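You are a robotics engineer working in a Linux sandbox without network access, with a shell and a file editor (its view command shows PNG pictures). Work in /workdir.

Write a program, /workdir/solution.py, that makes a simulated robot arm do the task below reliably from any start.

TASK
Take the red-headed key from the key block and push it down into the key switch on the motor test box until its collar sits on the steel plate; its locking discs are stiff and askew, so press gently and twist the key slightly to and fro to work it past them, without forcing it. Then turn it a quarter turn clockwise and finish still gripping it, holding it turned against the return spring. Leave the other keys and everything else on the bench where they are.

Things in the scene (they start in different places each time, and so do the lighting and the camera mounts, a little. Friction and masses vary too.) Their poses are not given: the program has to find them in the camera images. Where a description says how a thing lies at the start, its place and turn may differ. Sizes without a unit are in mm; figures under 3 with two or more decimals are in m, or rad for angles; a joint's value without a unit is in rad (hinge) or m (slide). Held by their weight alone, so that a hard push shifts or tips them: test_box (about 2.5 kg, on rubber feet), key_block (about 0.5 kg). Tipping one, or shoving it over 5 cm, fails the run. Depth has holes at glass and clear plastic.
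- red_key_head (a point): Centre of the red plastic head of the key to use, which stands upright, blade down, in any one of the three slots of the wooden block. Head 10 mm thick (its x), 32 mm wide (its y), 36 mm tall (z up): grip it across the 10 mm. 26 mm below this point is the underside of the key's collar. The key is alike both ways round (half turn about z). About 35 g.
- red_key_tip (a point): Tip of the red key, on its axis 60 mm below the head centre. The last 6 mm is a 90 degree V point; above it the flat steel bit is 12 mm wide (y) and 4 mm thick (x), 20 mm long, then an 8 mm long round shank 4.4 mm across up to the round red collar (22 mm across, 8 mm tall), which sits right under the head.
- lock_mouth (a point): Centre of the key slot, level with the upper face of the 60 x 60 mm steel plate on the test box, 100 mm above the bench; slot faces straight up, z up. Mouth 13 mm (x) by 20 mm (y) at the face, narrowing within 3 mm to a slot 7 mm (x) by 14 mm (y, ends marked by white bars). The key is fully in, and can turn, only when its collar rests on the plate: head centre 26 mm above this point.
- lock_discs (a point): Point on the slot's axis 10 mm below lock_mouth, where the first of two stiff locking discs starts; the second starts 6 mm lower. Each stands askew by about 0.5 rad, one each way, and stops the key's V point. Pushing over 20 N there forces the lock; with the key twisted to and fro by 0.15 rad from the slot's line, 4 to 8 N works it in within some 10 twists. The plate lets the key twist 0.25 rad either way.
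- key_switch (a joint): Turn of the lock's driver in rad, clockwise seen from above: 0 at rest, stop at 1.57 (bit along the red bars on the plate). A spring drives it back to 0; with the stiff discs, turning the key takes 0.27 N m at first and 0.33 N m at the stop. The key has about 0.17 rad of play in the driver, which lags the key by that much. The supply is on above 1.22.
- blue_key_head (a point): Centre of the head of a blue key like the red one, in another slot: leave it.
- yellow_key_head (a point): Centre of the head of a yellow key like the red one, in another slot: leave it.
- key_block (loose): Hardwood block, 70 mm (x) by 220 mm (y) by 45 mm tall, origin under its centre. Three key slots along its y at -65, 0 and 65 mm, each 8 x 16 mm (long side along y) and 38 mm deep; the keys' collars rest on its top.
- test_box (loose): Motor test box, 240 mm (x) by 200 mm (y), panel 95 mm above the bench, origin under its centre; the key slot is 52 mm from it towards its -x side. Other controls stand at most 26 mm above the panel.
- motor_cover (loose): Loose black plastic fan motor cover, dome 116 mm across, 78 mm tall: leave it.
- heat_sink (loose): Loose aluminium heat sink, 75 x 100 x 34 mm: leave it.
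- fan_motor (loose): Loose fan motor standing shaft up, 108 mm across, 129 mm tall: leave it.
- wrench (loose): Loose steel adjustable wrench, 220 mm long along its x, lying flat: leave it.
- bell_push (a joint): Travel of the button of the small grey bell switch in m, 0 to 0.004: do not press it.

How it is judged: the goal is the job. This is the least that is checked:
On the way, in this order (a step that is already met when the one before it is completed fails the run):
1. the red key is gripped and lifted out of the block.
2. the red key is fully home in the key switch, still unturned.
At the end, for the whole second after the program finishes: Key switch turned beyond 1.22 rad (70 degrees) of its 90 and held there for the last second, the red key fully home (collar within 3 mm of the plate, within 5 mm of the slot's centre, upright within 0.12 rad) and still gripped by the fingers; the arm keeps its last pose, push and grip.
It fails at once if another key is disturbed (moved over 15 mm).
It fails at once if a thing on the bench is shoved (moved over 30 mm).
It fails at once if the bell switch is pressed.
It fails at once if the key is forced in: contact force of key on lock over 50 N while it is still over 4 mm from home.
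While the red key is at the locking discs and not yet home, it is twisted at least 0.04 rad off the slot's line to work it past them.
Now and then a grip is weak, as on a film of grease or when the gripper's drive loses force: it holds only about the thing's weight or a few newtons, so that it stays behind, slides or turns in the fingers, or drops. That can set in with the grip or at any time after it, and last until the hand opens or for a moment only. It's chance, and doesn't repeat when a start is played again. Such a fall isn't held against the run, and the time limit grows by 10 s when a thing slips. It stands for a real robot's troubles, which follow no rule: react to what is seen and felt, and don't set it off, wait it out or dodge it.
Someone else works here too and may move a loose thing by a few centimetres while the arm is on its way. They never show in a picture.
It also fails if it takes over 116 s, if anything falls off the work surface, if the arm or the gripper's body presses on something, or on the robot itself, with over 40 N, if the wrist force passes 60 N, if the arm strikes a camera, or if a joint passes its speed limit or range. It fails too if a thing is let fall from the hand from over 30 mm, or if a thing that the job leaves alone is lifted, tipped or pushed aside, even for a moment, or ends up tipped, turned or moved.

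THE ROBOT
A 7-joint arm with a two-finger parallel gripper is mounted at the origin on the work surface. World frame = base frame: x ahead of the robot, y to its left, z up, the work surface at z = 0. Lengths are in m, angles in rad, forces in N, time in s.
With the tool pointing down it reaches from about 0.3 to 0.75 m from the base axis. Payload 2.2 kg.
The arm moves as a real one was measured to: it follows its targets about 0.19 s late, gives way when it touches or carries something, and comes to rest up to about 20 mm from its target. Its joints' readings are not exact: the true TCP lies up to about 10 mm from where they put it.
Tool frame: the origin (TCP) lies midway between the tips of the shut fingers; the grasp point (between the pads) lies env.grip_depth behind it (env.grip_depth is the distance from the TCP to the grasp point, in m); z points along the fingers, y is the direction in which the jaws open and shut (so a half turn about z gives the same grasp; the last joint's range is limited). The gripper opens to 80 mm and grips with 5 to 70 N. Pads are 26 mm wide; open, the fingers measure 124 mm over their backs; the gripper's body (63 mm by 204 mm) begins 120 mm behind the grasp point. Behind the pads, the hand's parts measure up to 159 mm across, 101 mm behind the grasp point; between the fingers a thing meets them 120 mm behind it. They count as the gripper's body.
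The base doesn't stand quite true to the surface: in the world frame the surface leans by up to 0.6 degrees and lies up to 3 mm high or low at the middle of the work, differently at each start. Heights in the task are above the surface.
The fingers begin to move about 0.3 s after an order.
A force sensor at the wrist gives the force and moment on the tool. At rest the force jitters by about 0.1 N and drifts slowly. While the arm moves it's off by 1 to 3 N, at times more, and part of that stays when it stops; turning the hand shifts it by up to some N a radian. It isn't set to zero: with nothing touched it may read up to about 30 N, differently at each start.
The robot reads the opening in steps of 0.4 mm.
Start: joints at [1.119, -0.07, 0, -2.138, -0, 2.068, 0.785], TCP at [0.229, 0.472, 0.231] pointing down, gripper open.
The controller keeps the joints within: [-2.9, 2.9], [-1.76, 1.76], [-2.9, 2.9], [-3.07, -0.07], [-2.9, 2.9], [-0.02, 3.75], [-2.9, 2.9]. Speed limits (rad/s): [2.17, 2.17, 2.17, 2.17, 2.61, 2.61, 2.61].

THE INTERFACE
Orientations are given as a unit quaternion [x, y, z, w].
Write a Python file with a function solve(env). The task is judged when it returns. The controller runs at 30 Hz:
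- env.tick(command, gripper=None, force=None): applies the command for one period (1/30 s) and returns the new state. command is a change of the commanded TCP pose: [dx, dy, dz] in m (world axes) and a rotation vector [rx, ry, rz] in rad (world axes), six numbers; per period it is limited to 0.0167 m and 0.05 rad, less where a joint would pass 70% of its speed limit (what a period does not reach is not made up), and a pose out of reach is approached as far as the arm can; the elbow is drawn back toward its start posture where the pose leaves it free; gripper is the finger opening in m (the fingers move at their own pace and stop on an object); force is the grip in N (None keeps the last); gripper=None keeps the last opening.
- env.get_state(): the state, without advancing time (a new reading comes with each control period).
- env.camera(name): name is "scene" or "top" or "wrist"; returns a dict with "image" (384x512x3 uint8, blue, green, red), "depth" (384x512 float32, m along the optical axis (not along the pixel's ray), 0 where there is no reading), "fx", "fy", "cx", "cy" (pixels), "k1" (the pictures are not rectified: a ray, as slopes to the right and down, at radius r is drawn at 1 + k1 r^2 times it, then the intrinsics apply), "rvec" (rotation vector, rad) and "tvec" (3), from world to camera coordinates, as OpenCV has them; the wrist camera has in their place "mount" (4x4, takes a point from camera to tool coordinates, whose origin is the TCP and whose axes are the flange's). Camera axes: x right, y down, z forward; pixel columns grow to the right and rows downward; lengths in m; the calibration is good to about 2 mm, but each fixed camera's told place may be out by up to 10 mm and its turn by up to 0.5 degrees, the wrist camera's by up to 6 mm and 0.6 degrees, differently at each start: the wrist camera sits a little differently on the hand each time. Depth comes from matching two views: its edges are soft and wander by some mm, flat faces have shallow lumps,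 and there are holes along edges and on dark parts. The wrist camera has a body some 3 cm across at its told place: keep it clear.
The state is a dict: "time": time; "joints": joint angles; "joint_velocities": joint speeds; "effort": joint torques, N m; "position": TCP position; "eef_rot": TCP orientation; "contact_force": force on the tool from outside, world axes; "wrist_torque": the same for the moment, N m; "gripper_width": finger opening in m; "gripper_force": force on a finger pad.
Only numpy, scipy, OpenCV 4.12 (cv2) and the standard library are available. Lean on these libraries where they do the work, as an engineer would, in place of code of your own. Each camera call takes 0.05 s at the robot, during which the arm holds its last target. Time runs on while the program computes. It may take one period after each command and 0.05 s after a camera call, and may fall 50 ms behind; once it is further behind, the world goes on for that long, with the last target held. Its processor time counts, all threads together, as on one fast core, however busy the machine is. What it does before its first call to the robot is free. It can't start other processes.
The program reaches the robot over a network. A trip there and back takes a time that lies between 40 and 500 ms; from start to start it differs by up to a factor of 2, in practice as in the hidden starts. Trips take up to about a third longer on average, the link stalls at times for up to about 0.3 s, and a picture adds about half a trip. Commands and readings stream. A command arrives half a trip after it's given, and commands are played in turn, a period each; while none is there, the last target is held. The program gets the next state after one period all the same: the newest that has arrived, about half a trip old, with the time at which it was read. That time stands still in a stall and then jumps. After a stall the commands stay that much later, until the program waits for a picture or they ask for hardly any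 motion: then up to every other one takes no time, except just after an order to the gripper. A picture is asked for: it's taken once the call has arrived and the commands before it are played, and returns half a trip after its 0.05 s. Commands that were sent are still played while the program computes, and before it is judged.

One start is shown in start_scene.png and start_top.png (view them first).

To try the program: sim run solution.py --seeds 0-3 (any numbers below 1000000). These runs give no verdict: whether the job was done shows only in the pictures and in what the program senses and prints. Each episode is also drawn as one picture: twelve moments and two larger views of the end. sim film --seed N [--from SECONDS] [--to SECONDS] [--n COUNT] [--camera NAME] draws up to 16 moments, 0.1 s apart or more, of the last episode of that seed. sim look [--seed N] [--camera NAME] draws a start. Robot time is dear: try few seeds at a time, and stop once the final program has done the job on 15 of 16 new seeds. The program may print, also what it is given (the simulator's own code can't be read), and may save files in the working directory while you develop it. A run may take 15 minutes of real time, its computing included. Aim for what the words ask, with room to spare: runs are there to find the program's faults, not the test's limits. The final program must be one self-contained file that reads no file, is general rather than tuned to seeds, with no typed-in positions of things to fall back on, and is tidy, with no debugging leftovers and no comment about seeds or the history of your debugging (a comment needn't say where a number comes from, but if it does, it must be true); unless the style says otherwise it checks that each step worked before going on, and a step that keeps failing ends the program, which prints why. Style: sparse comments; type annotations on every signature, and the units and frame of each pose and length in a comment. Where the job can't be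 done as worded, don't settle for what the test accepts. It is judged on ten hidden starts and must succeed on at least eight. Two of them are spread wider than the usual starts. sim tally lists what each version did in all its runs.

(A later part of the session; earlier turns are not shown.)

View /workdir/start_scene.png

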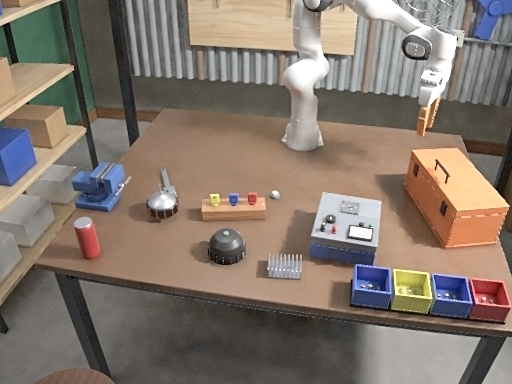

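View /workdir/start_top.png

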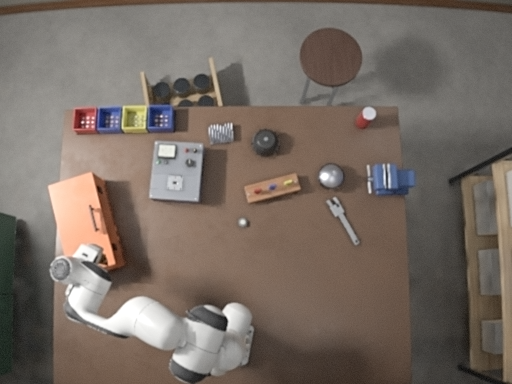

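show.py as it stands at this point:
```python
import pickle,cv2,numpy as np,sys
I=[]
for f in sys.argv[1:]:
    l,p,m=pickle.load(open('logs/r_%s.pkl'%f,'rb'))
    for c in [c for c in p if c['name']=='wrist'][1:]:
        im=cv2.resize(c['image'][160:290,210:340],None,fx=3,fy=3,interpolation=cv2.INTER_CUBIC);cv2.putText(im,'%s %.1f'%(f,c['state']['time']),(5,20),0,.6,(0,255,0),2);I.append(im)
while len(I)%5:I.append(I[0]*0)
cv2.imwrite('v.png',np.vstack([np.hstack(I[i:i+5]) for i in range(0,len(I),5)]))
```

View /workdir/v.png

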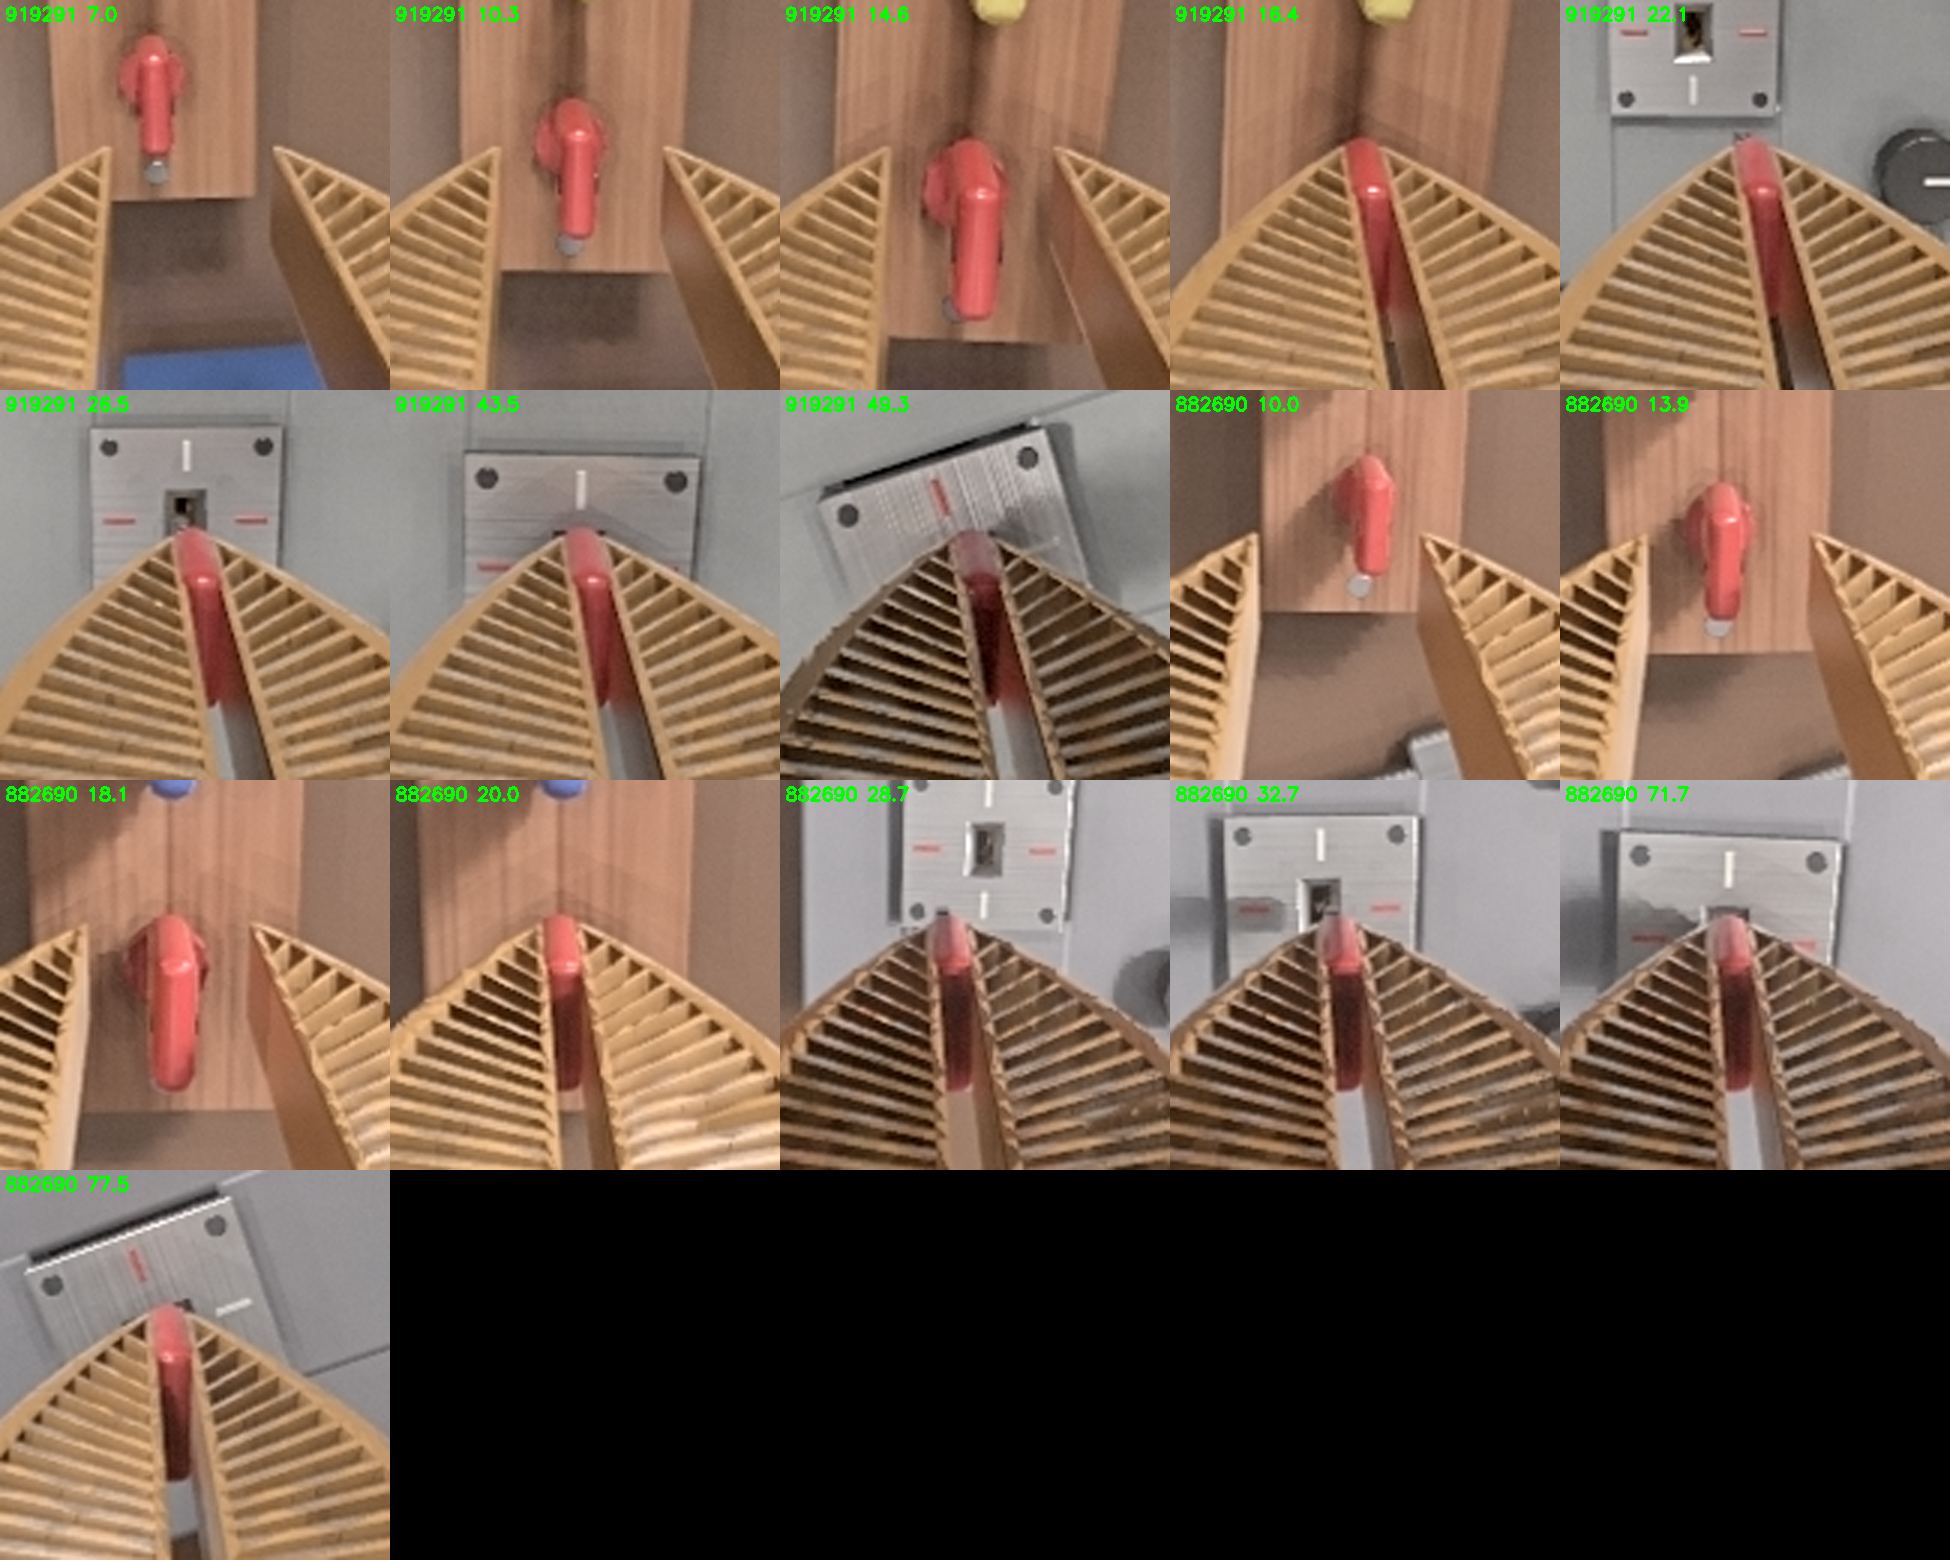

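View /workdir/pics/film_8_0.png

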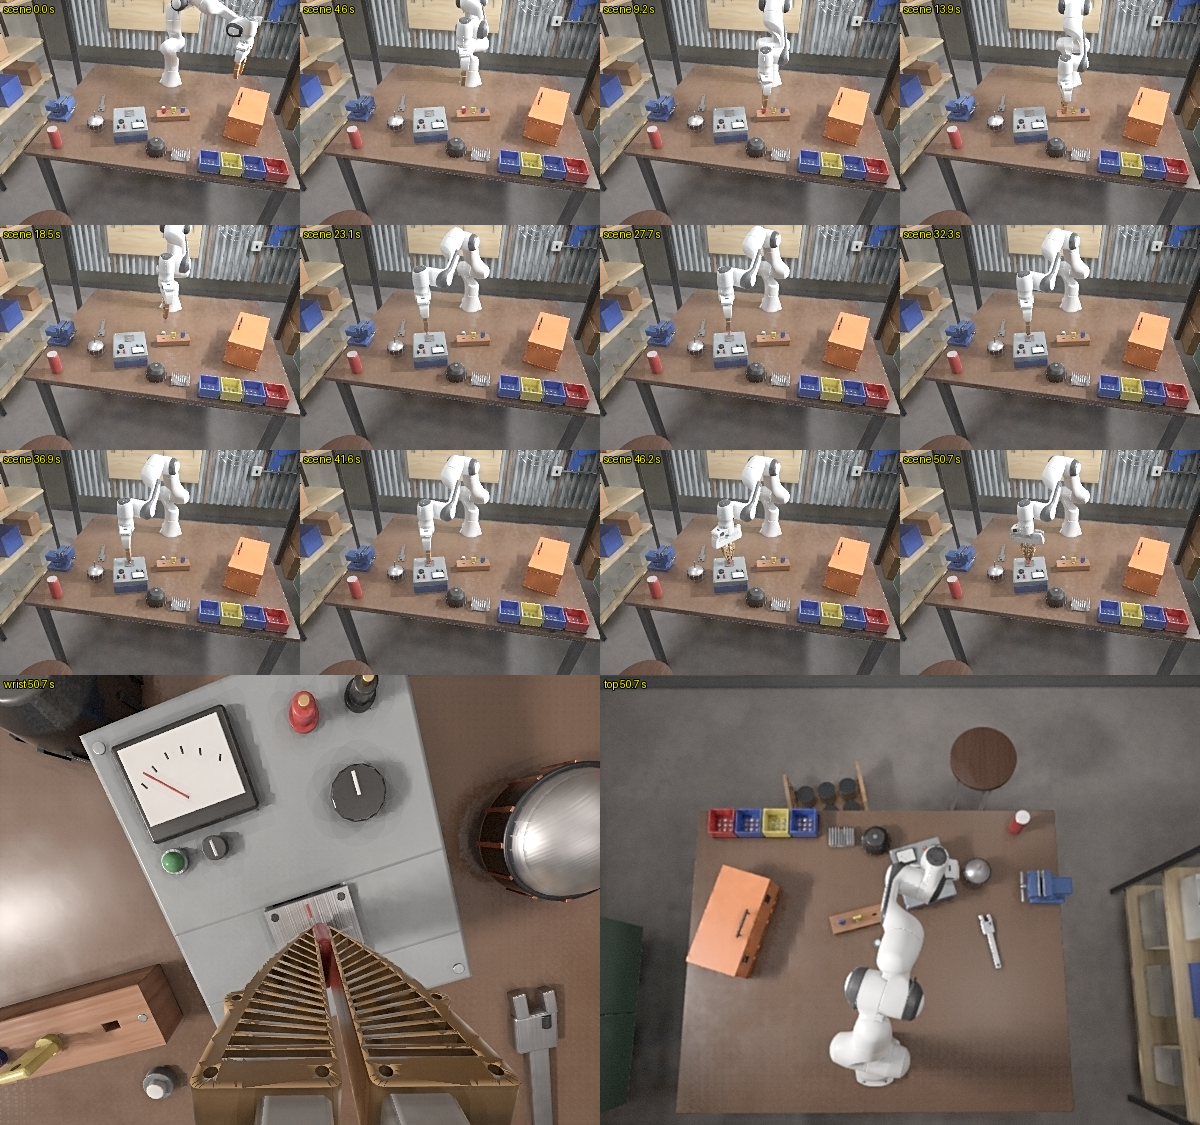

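```bash
cd /workdir; cat > plot.py <<'E'
import pickle,cv2,numpy as np,sys
from scipy.spatial.transform import Rotation as Rot
def panel(x,Y,title,W=1900,H=230):
    Y=np.array(Y).reshape(len(x),-1);im=np.full((H,W,3),255,np.uint8);lo,hi=Y.min(),Y.max()+1e-9;x0,x1=x.min(),x.max()
    X=lambda v:50+(v-x0)/(x1-x0)*(W-60);Yf=lambda v:H-15-(v-lo)/(hi-lo)*(H-30)
    def ticks(a,b,n):
        s=10**np.floor(np.log10((b-a)/n));s*=[k for k in(1,2,5,10) if (b-a)/s/k<=n][0];return np.arange(np.ceil(a/s)*s,b,s)
    for t in ticks(x0,x1,30):cv2.line(im,(int(X(t)),0),(int(X(t)),H),(225,)*3);cv2.putText(im,'%g'%round(t,4),(int(X(t)),H-2),0,.4,0)
    for t in ticks(lo,hi,10):cv2.line(im,(0,int(Yf(t))),(W,int(Yf(t))),(225,)*3);cv2.putText(im,'%g'%round(t,4),(0,int(Yf(t))),0,.4,0)
    for y,c in zip(Y.T,[(0,0,255),(0,160,0),(255,0,0),(0,0,0)]):cv2.polylines(im,[np.c_[X(x),Yf(y)].astype(np.int32)],False,c,1,cv2.LINE_AA)
    cv2.putText(im,title,(60,15),0,.5,0);return im
if __name__=='__main__':
    l,p,m=pickle.load(open('logs/r_%s.pkl'%sys.argv[1],'rb'));G=lambda k:np.array([s[k] for s in l])
    t=G('time');k=(t>float(sys.argv[2]))&(t<float(sys.argv[3]));M=Rot.from_quat(G('eef_rot')).as_matrix();yaw=np.unwrap(np.arctan2(M[:,1,0],M[:,0,0]))
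    z=lambda a:a[k]-a[k][0]
    cv2.imwrite(sys.argv[4] if len(sys.argv)>4 else 'v.png',np.vstack([panel(t[k],z(G('position'))*1e3,'pos'),panel(t[k],-z(yaw),'turn'),panel(t[k],M[k,:2,2],'tilt'),panel(t[k],z(G('contact_force')),'F'),panel(t[k],z(G('wrist_torque'))[:,2],'Tz'),panel(t[k],np.c_[G('gripper_width')*1e3,G('gripper_force')][k],'grip'),panel(-z(yaw),z(G('wrist_torque'))[:,2],'Tz vs turn')]))
E
python3 plot.py 919291 23 50 v.png; python3 plot.py 882690 29 56 v2.png
```

View /workdir/v.png

View /workdir/v2.png

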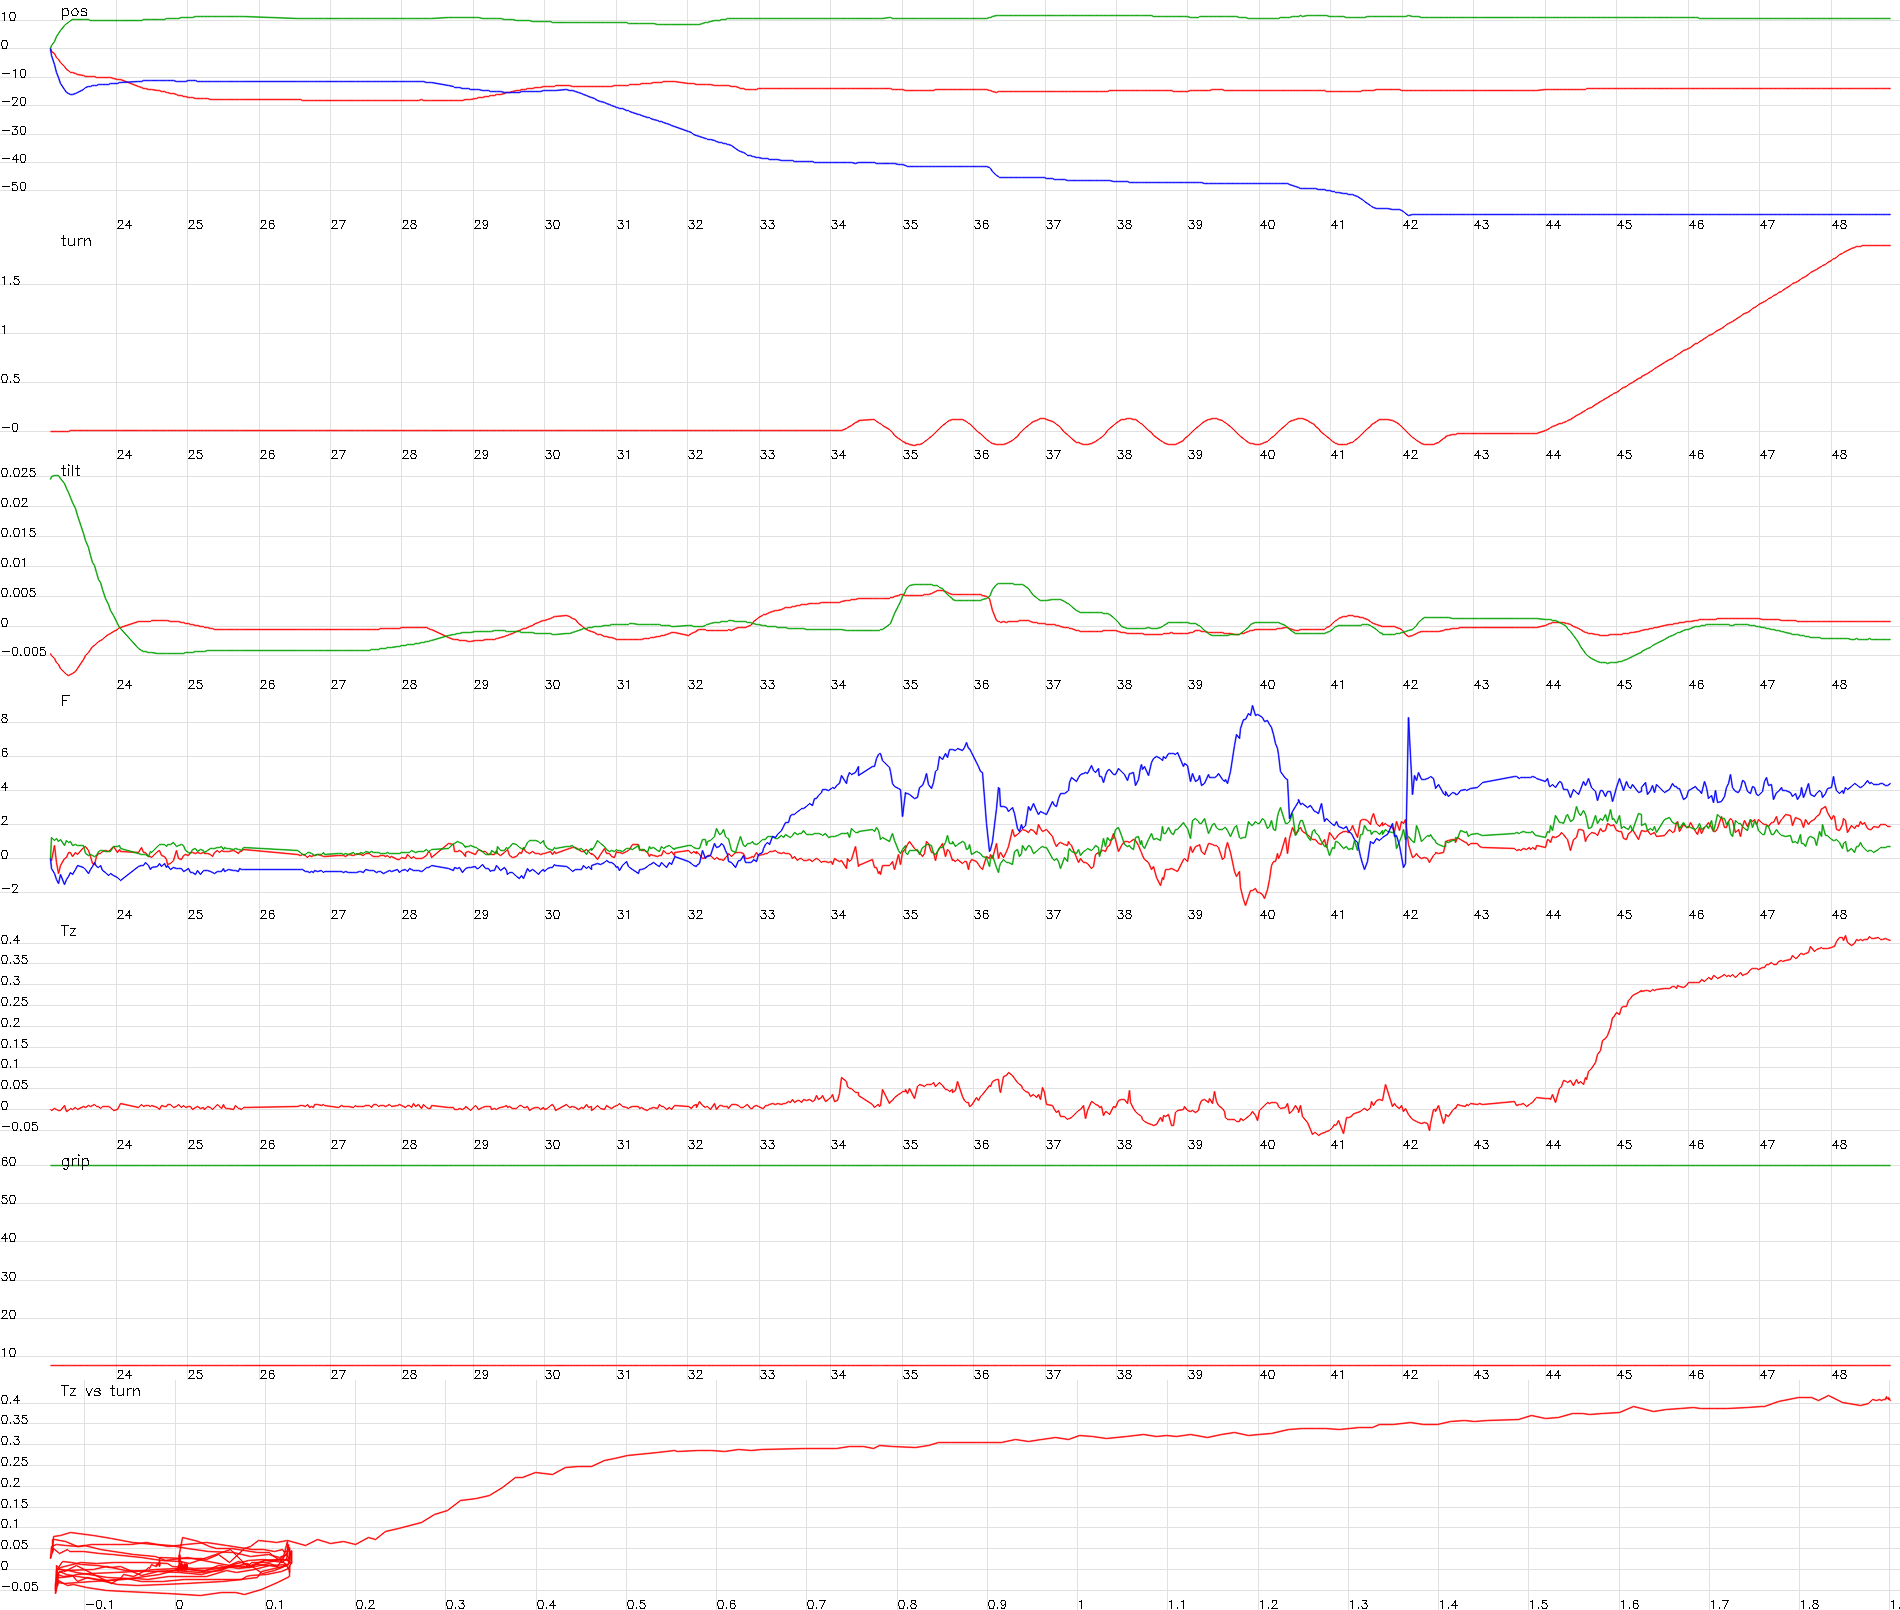

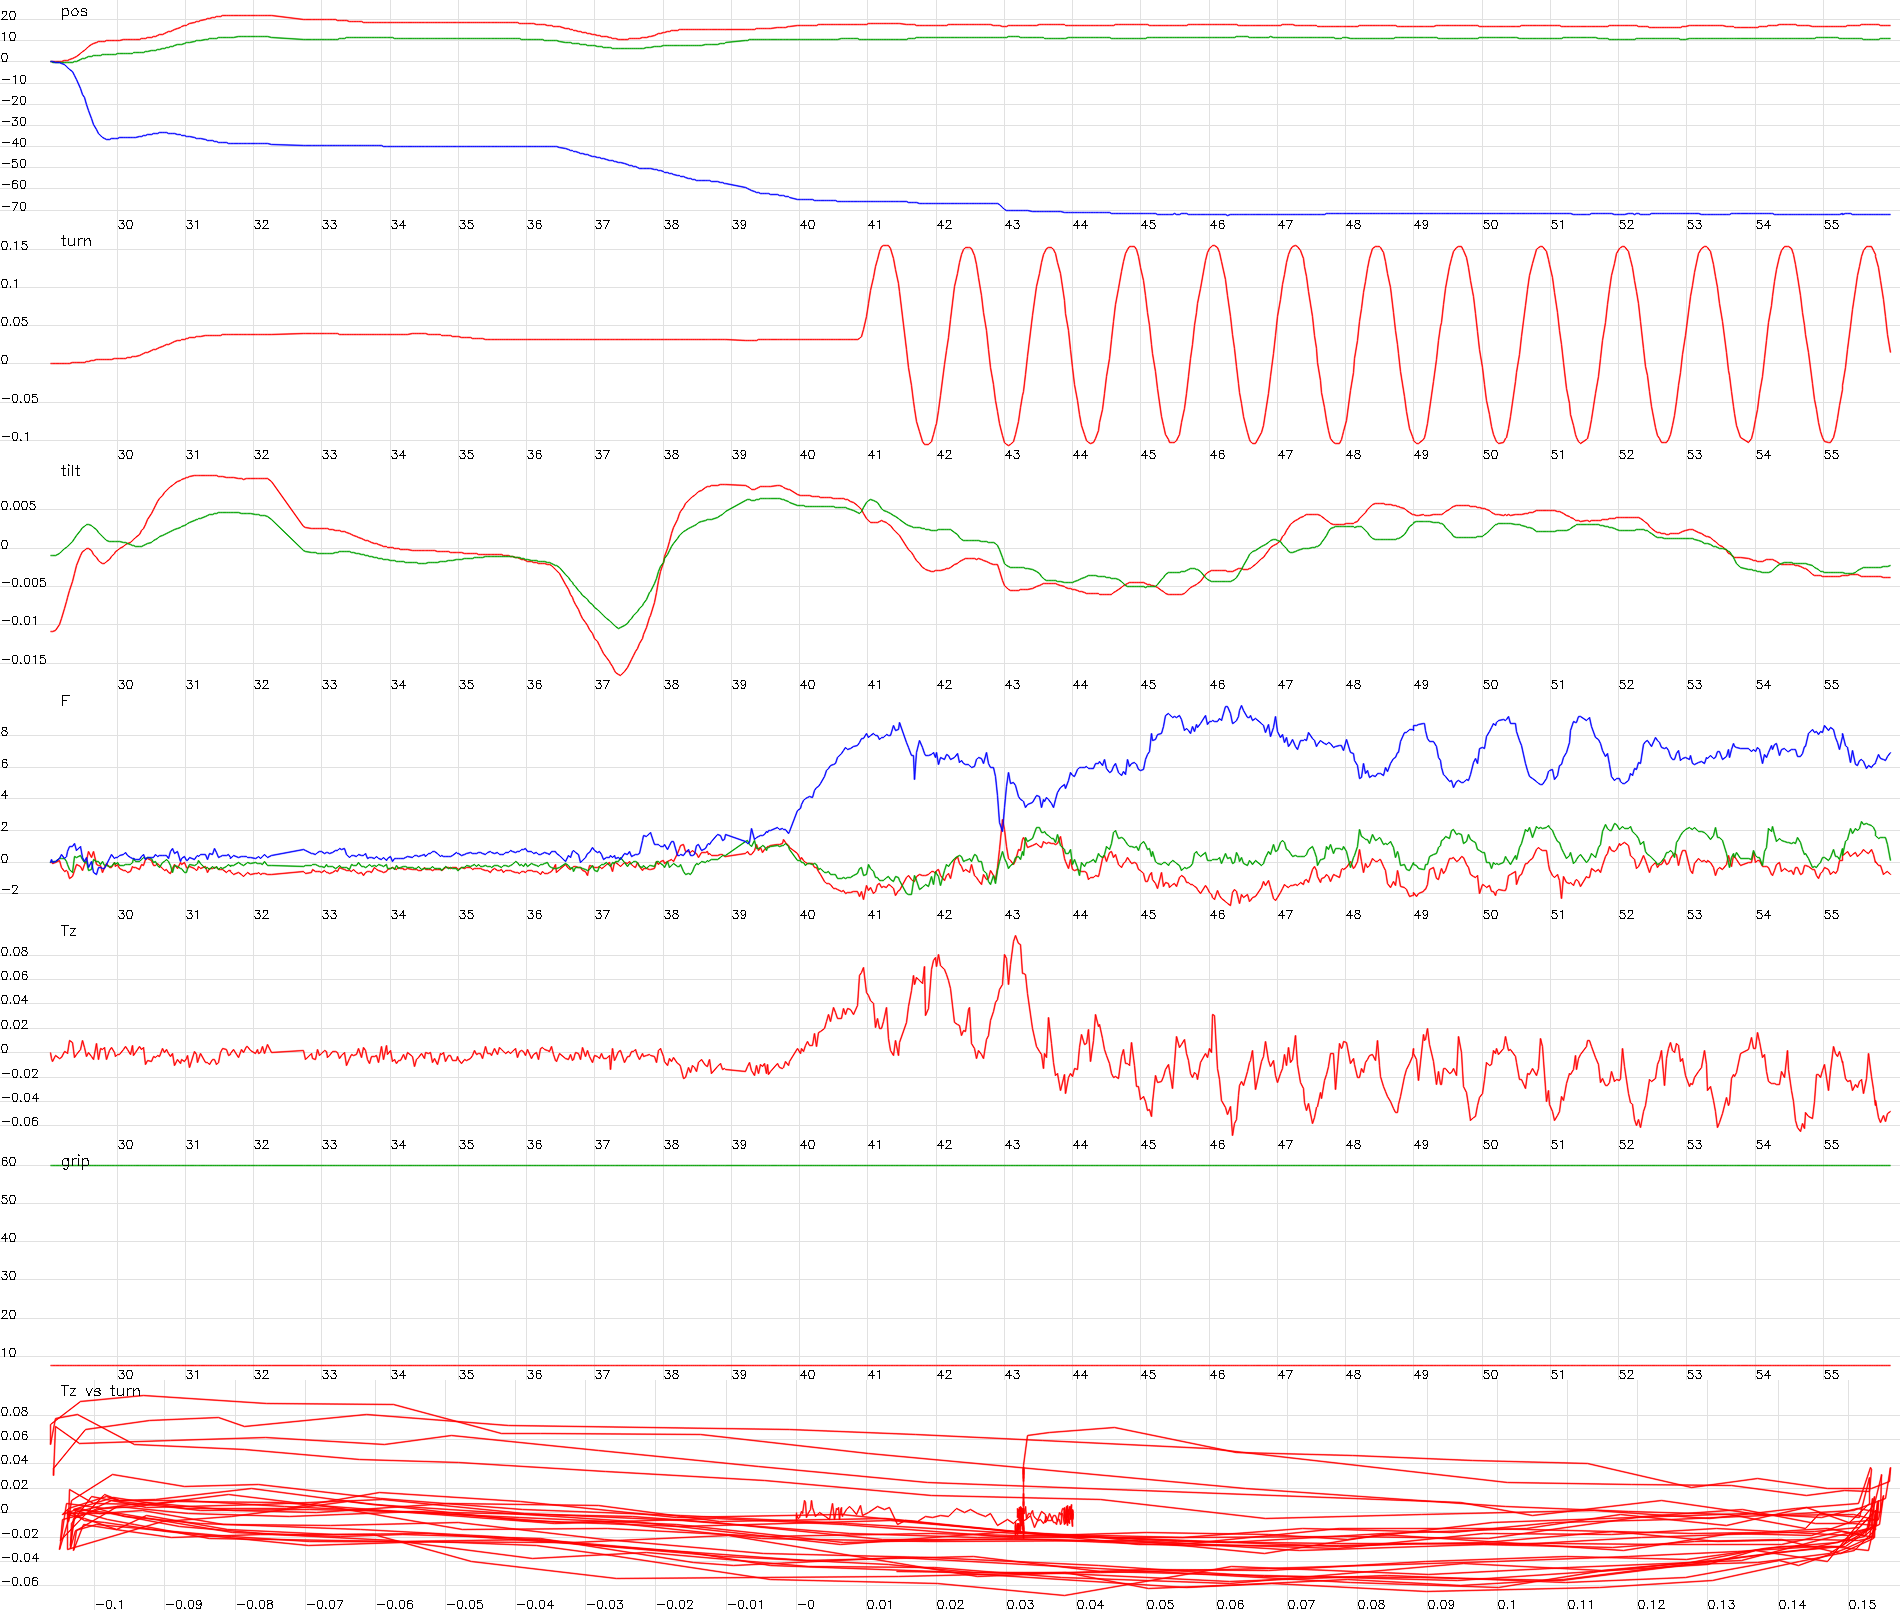

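```bash
cd /workdir; cat > kin.py <<'E'
import numpy as np,pickle,cv2
from scipy.spatial.transform import Rotation as Rot
np.set_printoptions(precision=3,suppress=True,linewidth=200)
A=[0,0,0,.0825,-.0825,0,.088];D=[.333,0,.316,0,.384,0,0];AL=np.array([0,-1,1,1,-1,1,1])*np.pi/2
def fk(q,L):
    T=np.eye(4);Z=[];O=[]
    for a,d,al,t in zip(A,D,AL,q):
        c,s,ca,sa=np.cos(t),np.sin(t),np.cos(al),np.sin(al)
        T=T@np.array([[c,-s,0,a],[s*ca,c*ca,-sa,-d*sa],[s*sa,c*sa,ca,d*ca],[0,0,0,1]]);Z.append(T[:3,2]);O.append(T[:3,3])
    p=T[:3,3]+L*T[:3,2];Z=np.array(Z);return p,T[:3,:3],np.vstack([np.cross(Z,p-np.array(O)).T,Z.T])
def load(f):
    l=pickle.load(open(f,'rb'))[0];G=lambda k:np.array([s[k] for s in l])
    p,R,J=fk(l[0]['joints'],0);L=(l[0]['position']-p)@R[:,2]
    if 'cp' in l[0]: cp=G('cp');cR=Rot.from_quat(G('cq'))
    else:
        cp=l[0]['position']+np.cumsum(G('cmd')[:,:3],0);r=Rot.from_quat(l[0]['eef_rot']);o=[]
        for c in G('cmd'): r=Rot.from_rotvec(c[3:])*r;o.append(r.as_quat())
        cR=Rot.from_quat(o)
    return G,L,cp,cR
if __name__=='__main__':
    from plot import panel
    P=[]
    for f in('logs/r_919291.pkl','logs/r_882690.pkl'):
        G,L,cp,cR=load(f);q=G('joints');t=G('time');print(L,fk(q[500],L)[0]-G('position')[500],Rot.from_matrix(fk(q[500],L)[1].T@Rot.from_quat(G('eef_rot')[500]).as_matrix()).as_rotvec())
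        n=12;N=np.searchsorted(t,33 if '919' in f else 39);E=[]
        for i in range(n,N):
            e=np.r_[cp[i-n]-G('position')[i],(cR[i-n]*Rot.from_quat(G('eef_rot')[i]).inv()).as_rotvec()];E.append(np.linalg.pinv(fk(q[i],L)[2])@e)
        E=np.clip(np.array(E)*1e3,-40,40);v=np.clip(G('joint_velocities')[n:N],-.05,.05)
        P+=[panel(t[n:N],E[:,[1,3,5]],'e246'),panel(t[n:N],v[:,[1,3,5]],'v246',H=150),panel(t[n:N],E[:,[0,2,4,6]],'e1357'),panel(t[n:N],v[:,[0,2,4,6]],'v1357',H=150),panel(t[n:N],q[n:N,2],'q3',H=80)]
    cv2.imwrite('v.png',np.vstack(P))
E
python3 kin.py
```

View /workdir/v.png

```text
0.3122999999999998 [-0. -0.  0.] [-0.     0.    -0.785]
0.3123000000000001 [-0. -0. -0.] [ 0.     0.    -0.785]
```

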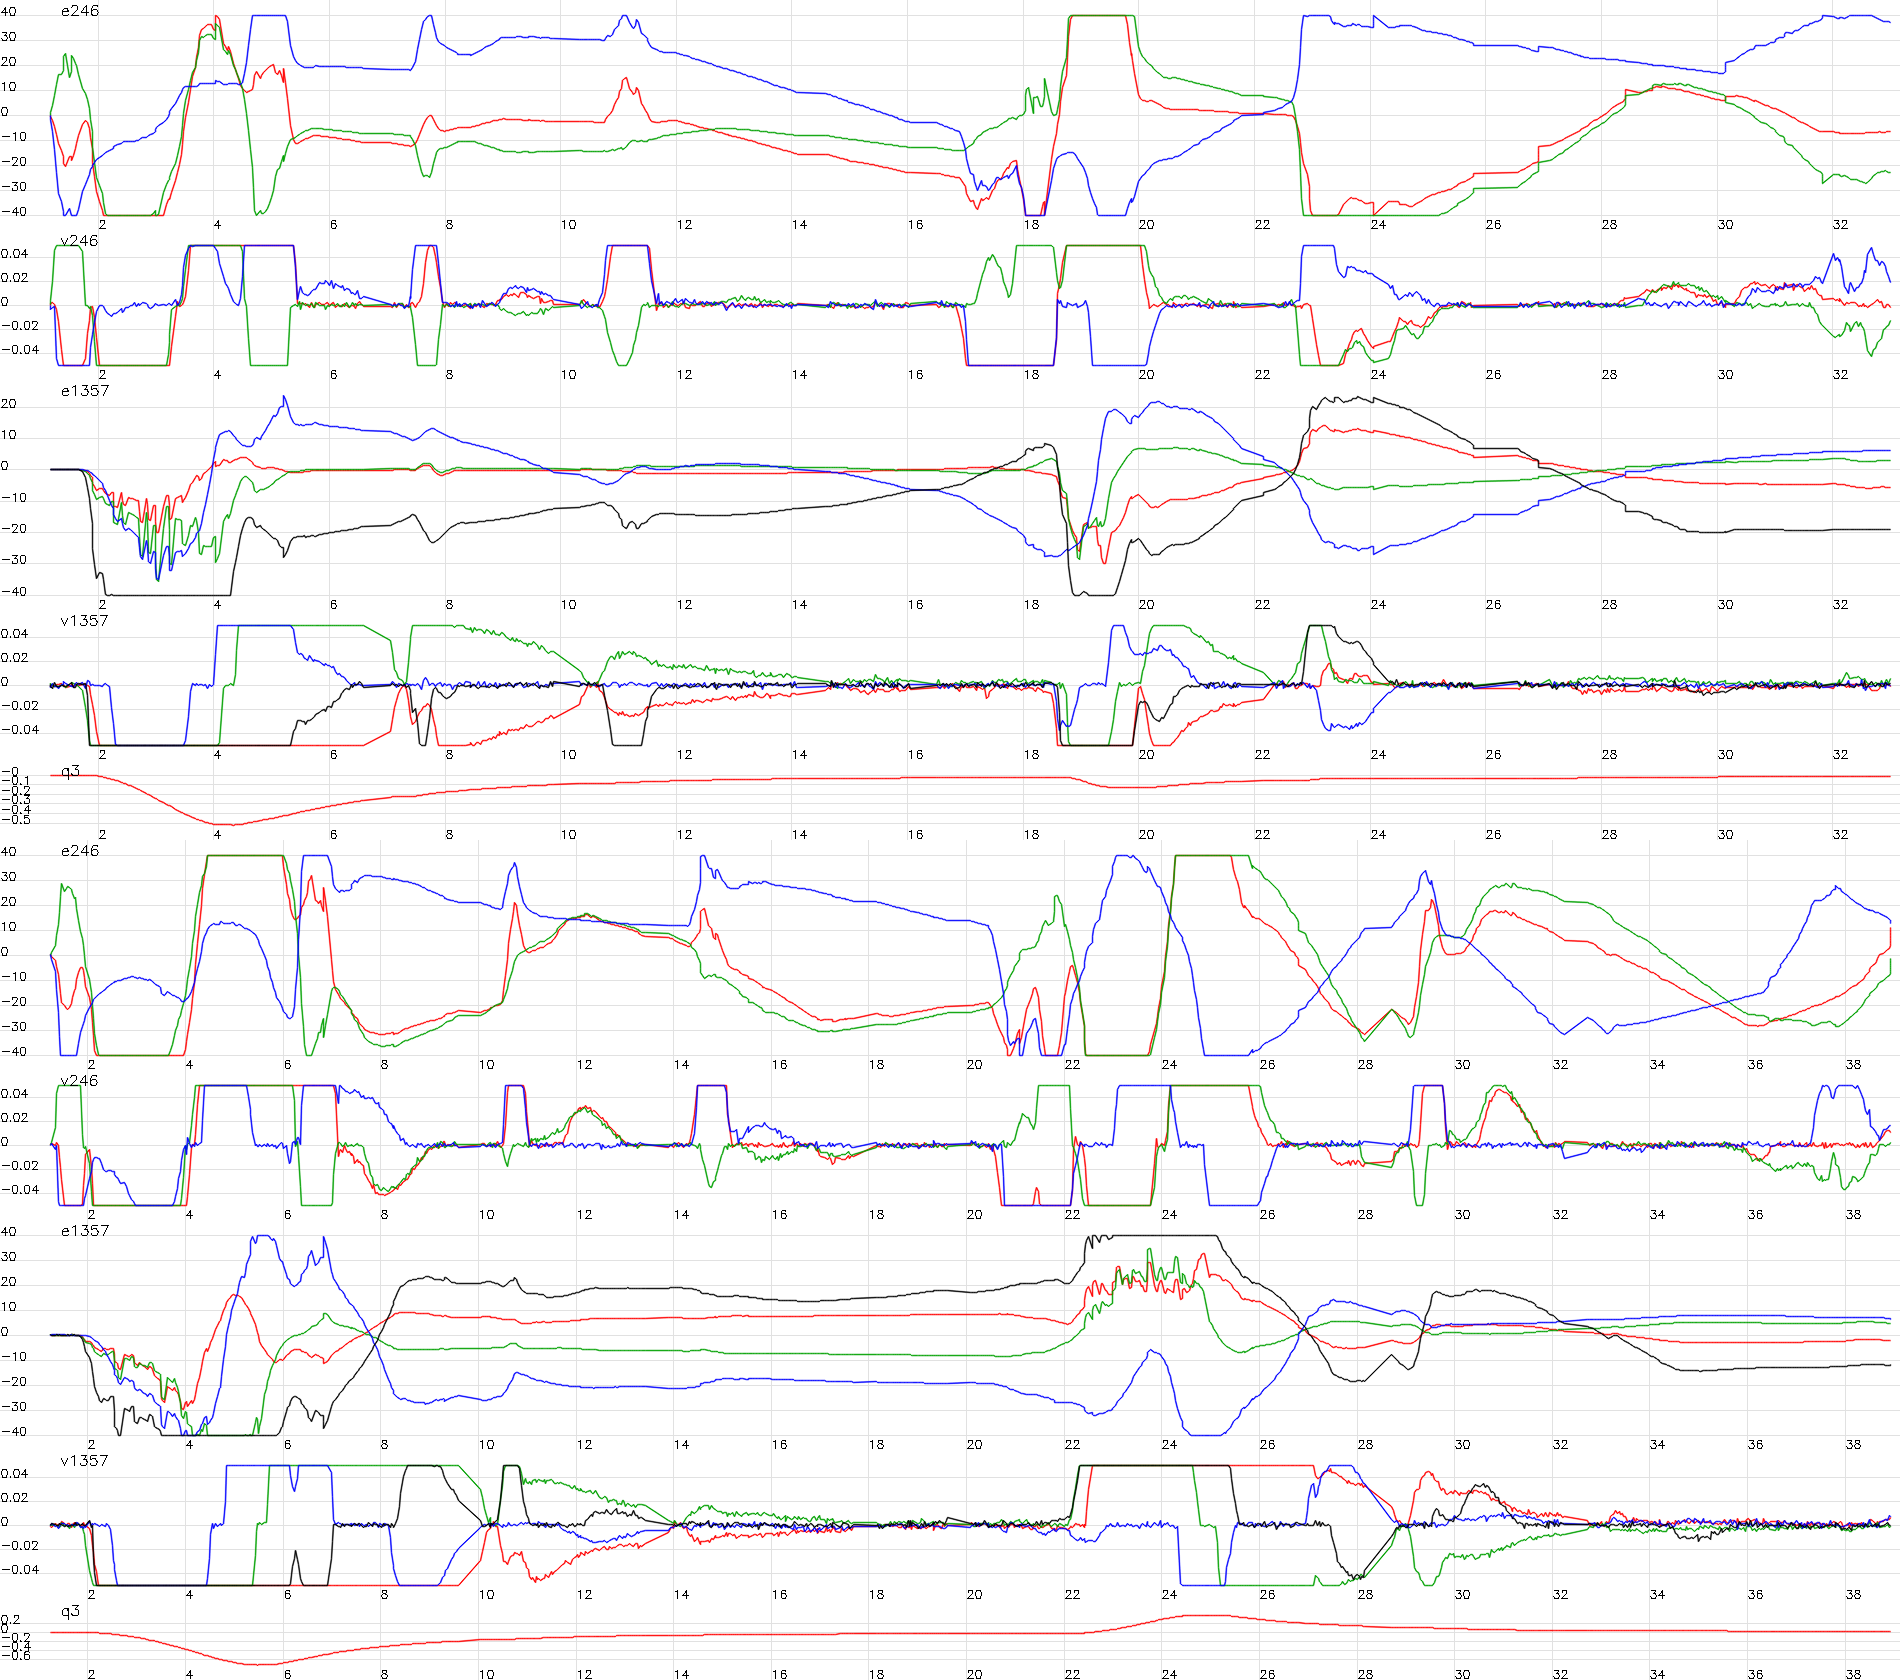

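```bash
cd /workdir; cat > ident.py <<'E'
from kin import *
from plot import panel
from scipy.optimize import least_squares
from scipy.ndimage import uniform_filter1d as uf
S=[]
for f,tm in(('logs/r_919291.pkl',32),('logs/r_882690.pkl',37.6),('logs/p1_89404.pkl',99),('logs/p1_58252.pkl',99)):
    G,L,cp,cR=load(f);q=G('joints');t=G('time');pos=G('position');rot=Rot.from_quat(G('eef_rot'));v=uf(G('joint_velocities'),5,axis=0);n=11;ef=G('effort')
    for i in range(n,np.searchsorted(t,tm)):
        e=np.r_[cp[i-n]-pos[i],(cR[i-n]*rot[i].inv()).as_rotvec()];J=fk(q[i],L)[2];S.append((e,J,v[i],np.linalg.pinv(J)@e,ef[i]))
e,J,v,dq,ef=map(np.array,zip(*S));slow=np.abs(v).max(1)<.05
def tau(Kq,kx,kr): return dq*Kq+np.einsum('nij,ni->nj',J,e*np.r_[[kx]*3,[kr]*3])
Kq=np.array([40,30,50,25,35,25,10.])
for j in range(7):
    m=slow&(abs(v[:,j])>.006)
    X=np.c_[dq[m,j],(J[m,:3,j]*e[m,:3]).sum(1),(J[m,3:,j]*e[m,3:]).sum(1),v[m,j],np.ones(m.sum())]
    a=np.linalg.lstsq(X,np.sign(v[m,j]),rcond=None)[0];print(j+1,m.sum(),a,(X@a-np.sign(v[m,j])).std())
for kx in(400,750):
  T=tau(Kq,kx,15)
  for j in range(7):print(kx,j+1,[(T[slow&(v[:,j]*s>.006),j].mean().round(2),T[slow&(v[:,j]*s>.006),j].std().round(2)) for s in(1,-1)])
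x=np.arange(1900)/30
cv2.imwrite('v.png',np.vstack([panel(x,np.c_[np.clip(T[:1900,j],-4,4),np.clip(v[:1900,j]*40,-1,1)],'j%d'%(j+1),H=200) for j in range(7)]))
E
python3 ident.py
```

View /workdir/v.png

```text
1 964 [-71.147  21.49  -52.48   29.097   0.189] 0.41471041455800184
2 360 [ 33.174  91.914 -19.003  14.287   0.24 ] 0.3200008509959656
3 958 [-206.079  114.37    54.388   22.725   -0.027] 0.31671130402238845
4 402 [  9.317 361.981 -27.978   1.846  -0.247] 0.28996164131275504
5 239 [  6.815 816.913  18.68    5.314  -0.044] 0.11301219287450581
6 240 [ 20.851 107.02    3.828  11.331   0.044] 0.22390822785545222
7 316 [32.888  0.    34.541  1.019  0.071] 0.24207447614650052
400 1 [(np.float64(0.08), np.float64(0.68)), (np.float64(-0.27), np.float64(0.47))]
400 2 [(np.float64(-0.36), np.float64(0.58)), (np.float64(-2.02), np.float64(0.71))]
400 3 [(np.float64(-0.57), np.float64(0.81)), (np.float64(0.0), np.float64(0.81))]
400 4 [(np.float64(1.97), np.float64(0.53)), (np.float64(-0.52), np.float64(0.64))]
400 5 [(np.float64(0.82), np.float64(0.23)), (np.float64(-1.13), np.float64(0.15))]
400 6 [(np.float64(1.23), np.float64(0.33)), (np.float64(-1.05), np.float64(0.8))]
400 7 [(np.float64(0.29), np.float64(0.08)), (np.float64(-0.37), np.float64(0.09))]
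750 1 [(np.float64(0.13), np.float64(1.31)), (np.float64(-0.66), np.float64(0.93))]
750 2 [(np.float64(-0.68), np.float64(1.02)), (np.float64(-2.92), np.float64(1.08))]
750 3 [(np.float64(-0.99), np.float64(1.27)), (np.float64(0.01), np.float64(1.5))]
750 4 [(np.float64(3.27), np.float64(0.9)), (np.float64(-0.52), np.float64(1.07))]
750 5 [(np.float64(1.11), np.float64(0.23)), (np.float64(-1.34), np.float64(0.15))]
750 6 [(np.float64(1.41), np.float64(0.58)), (np.float64(-1.44), np.float64(1.3))]
750 7 [(np.float64(0.29), np.float64(0.08)), (np.float64(-0.37), np.float64(0.09))]
```

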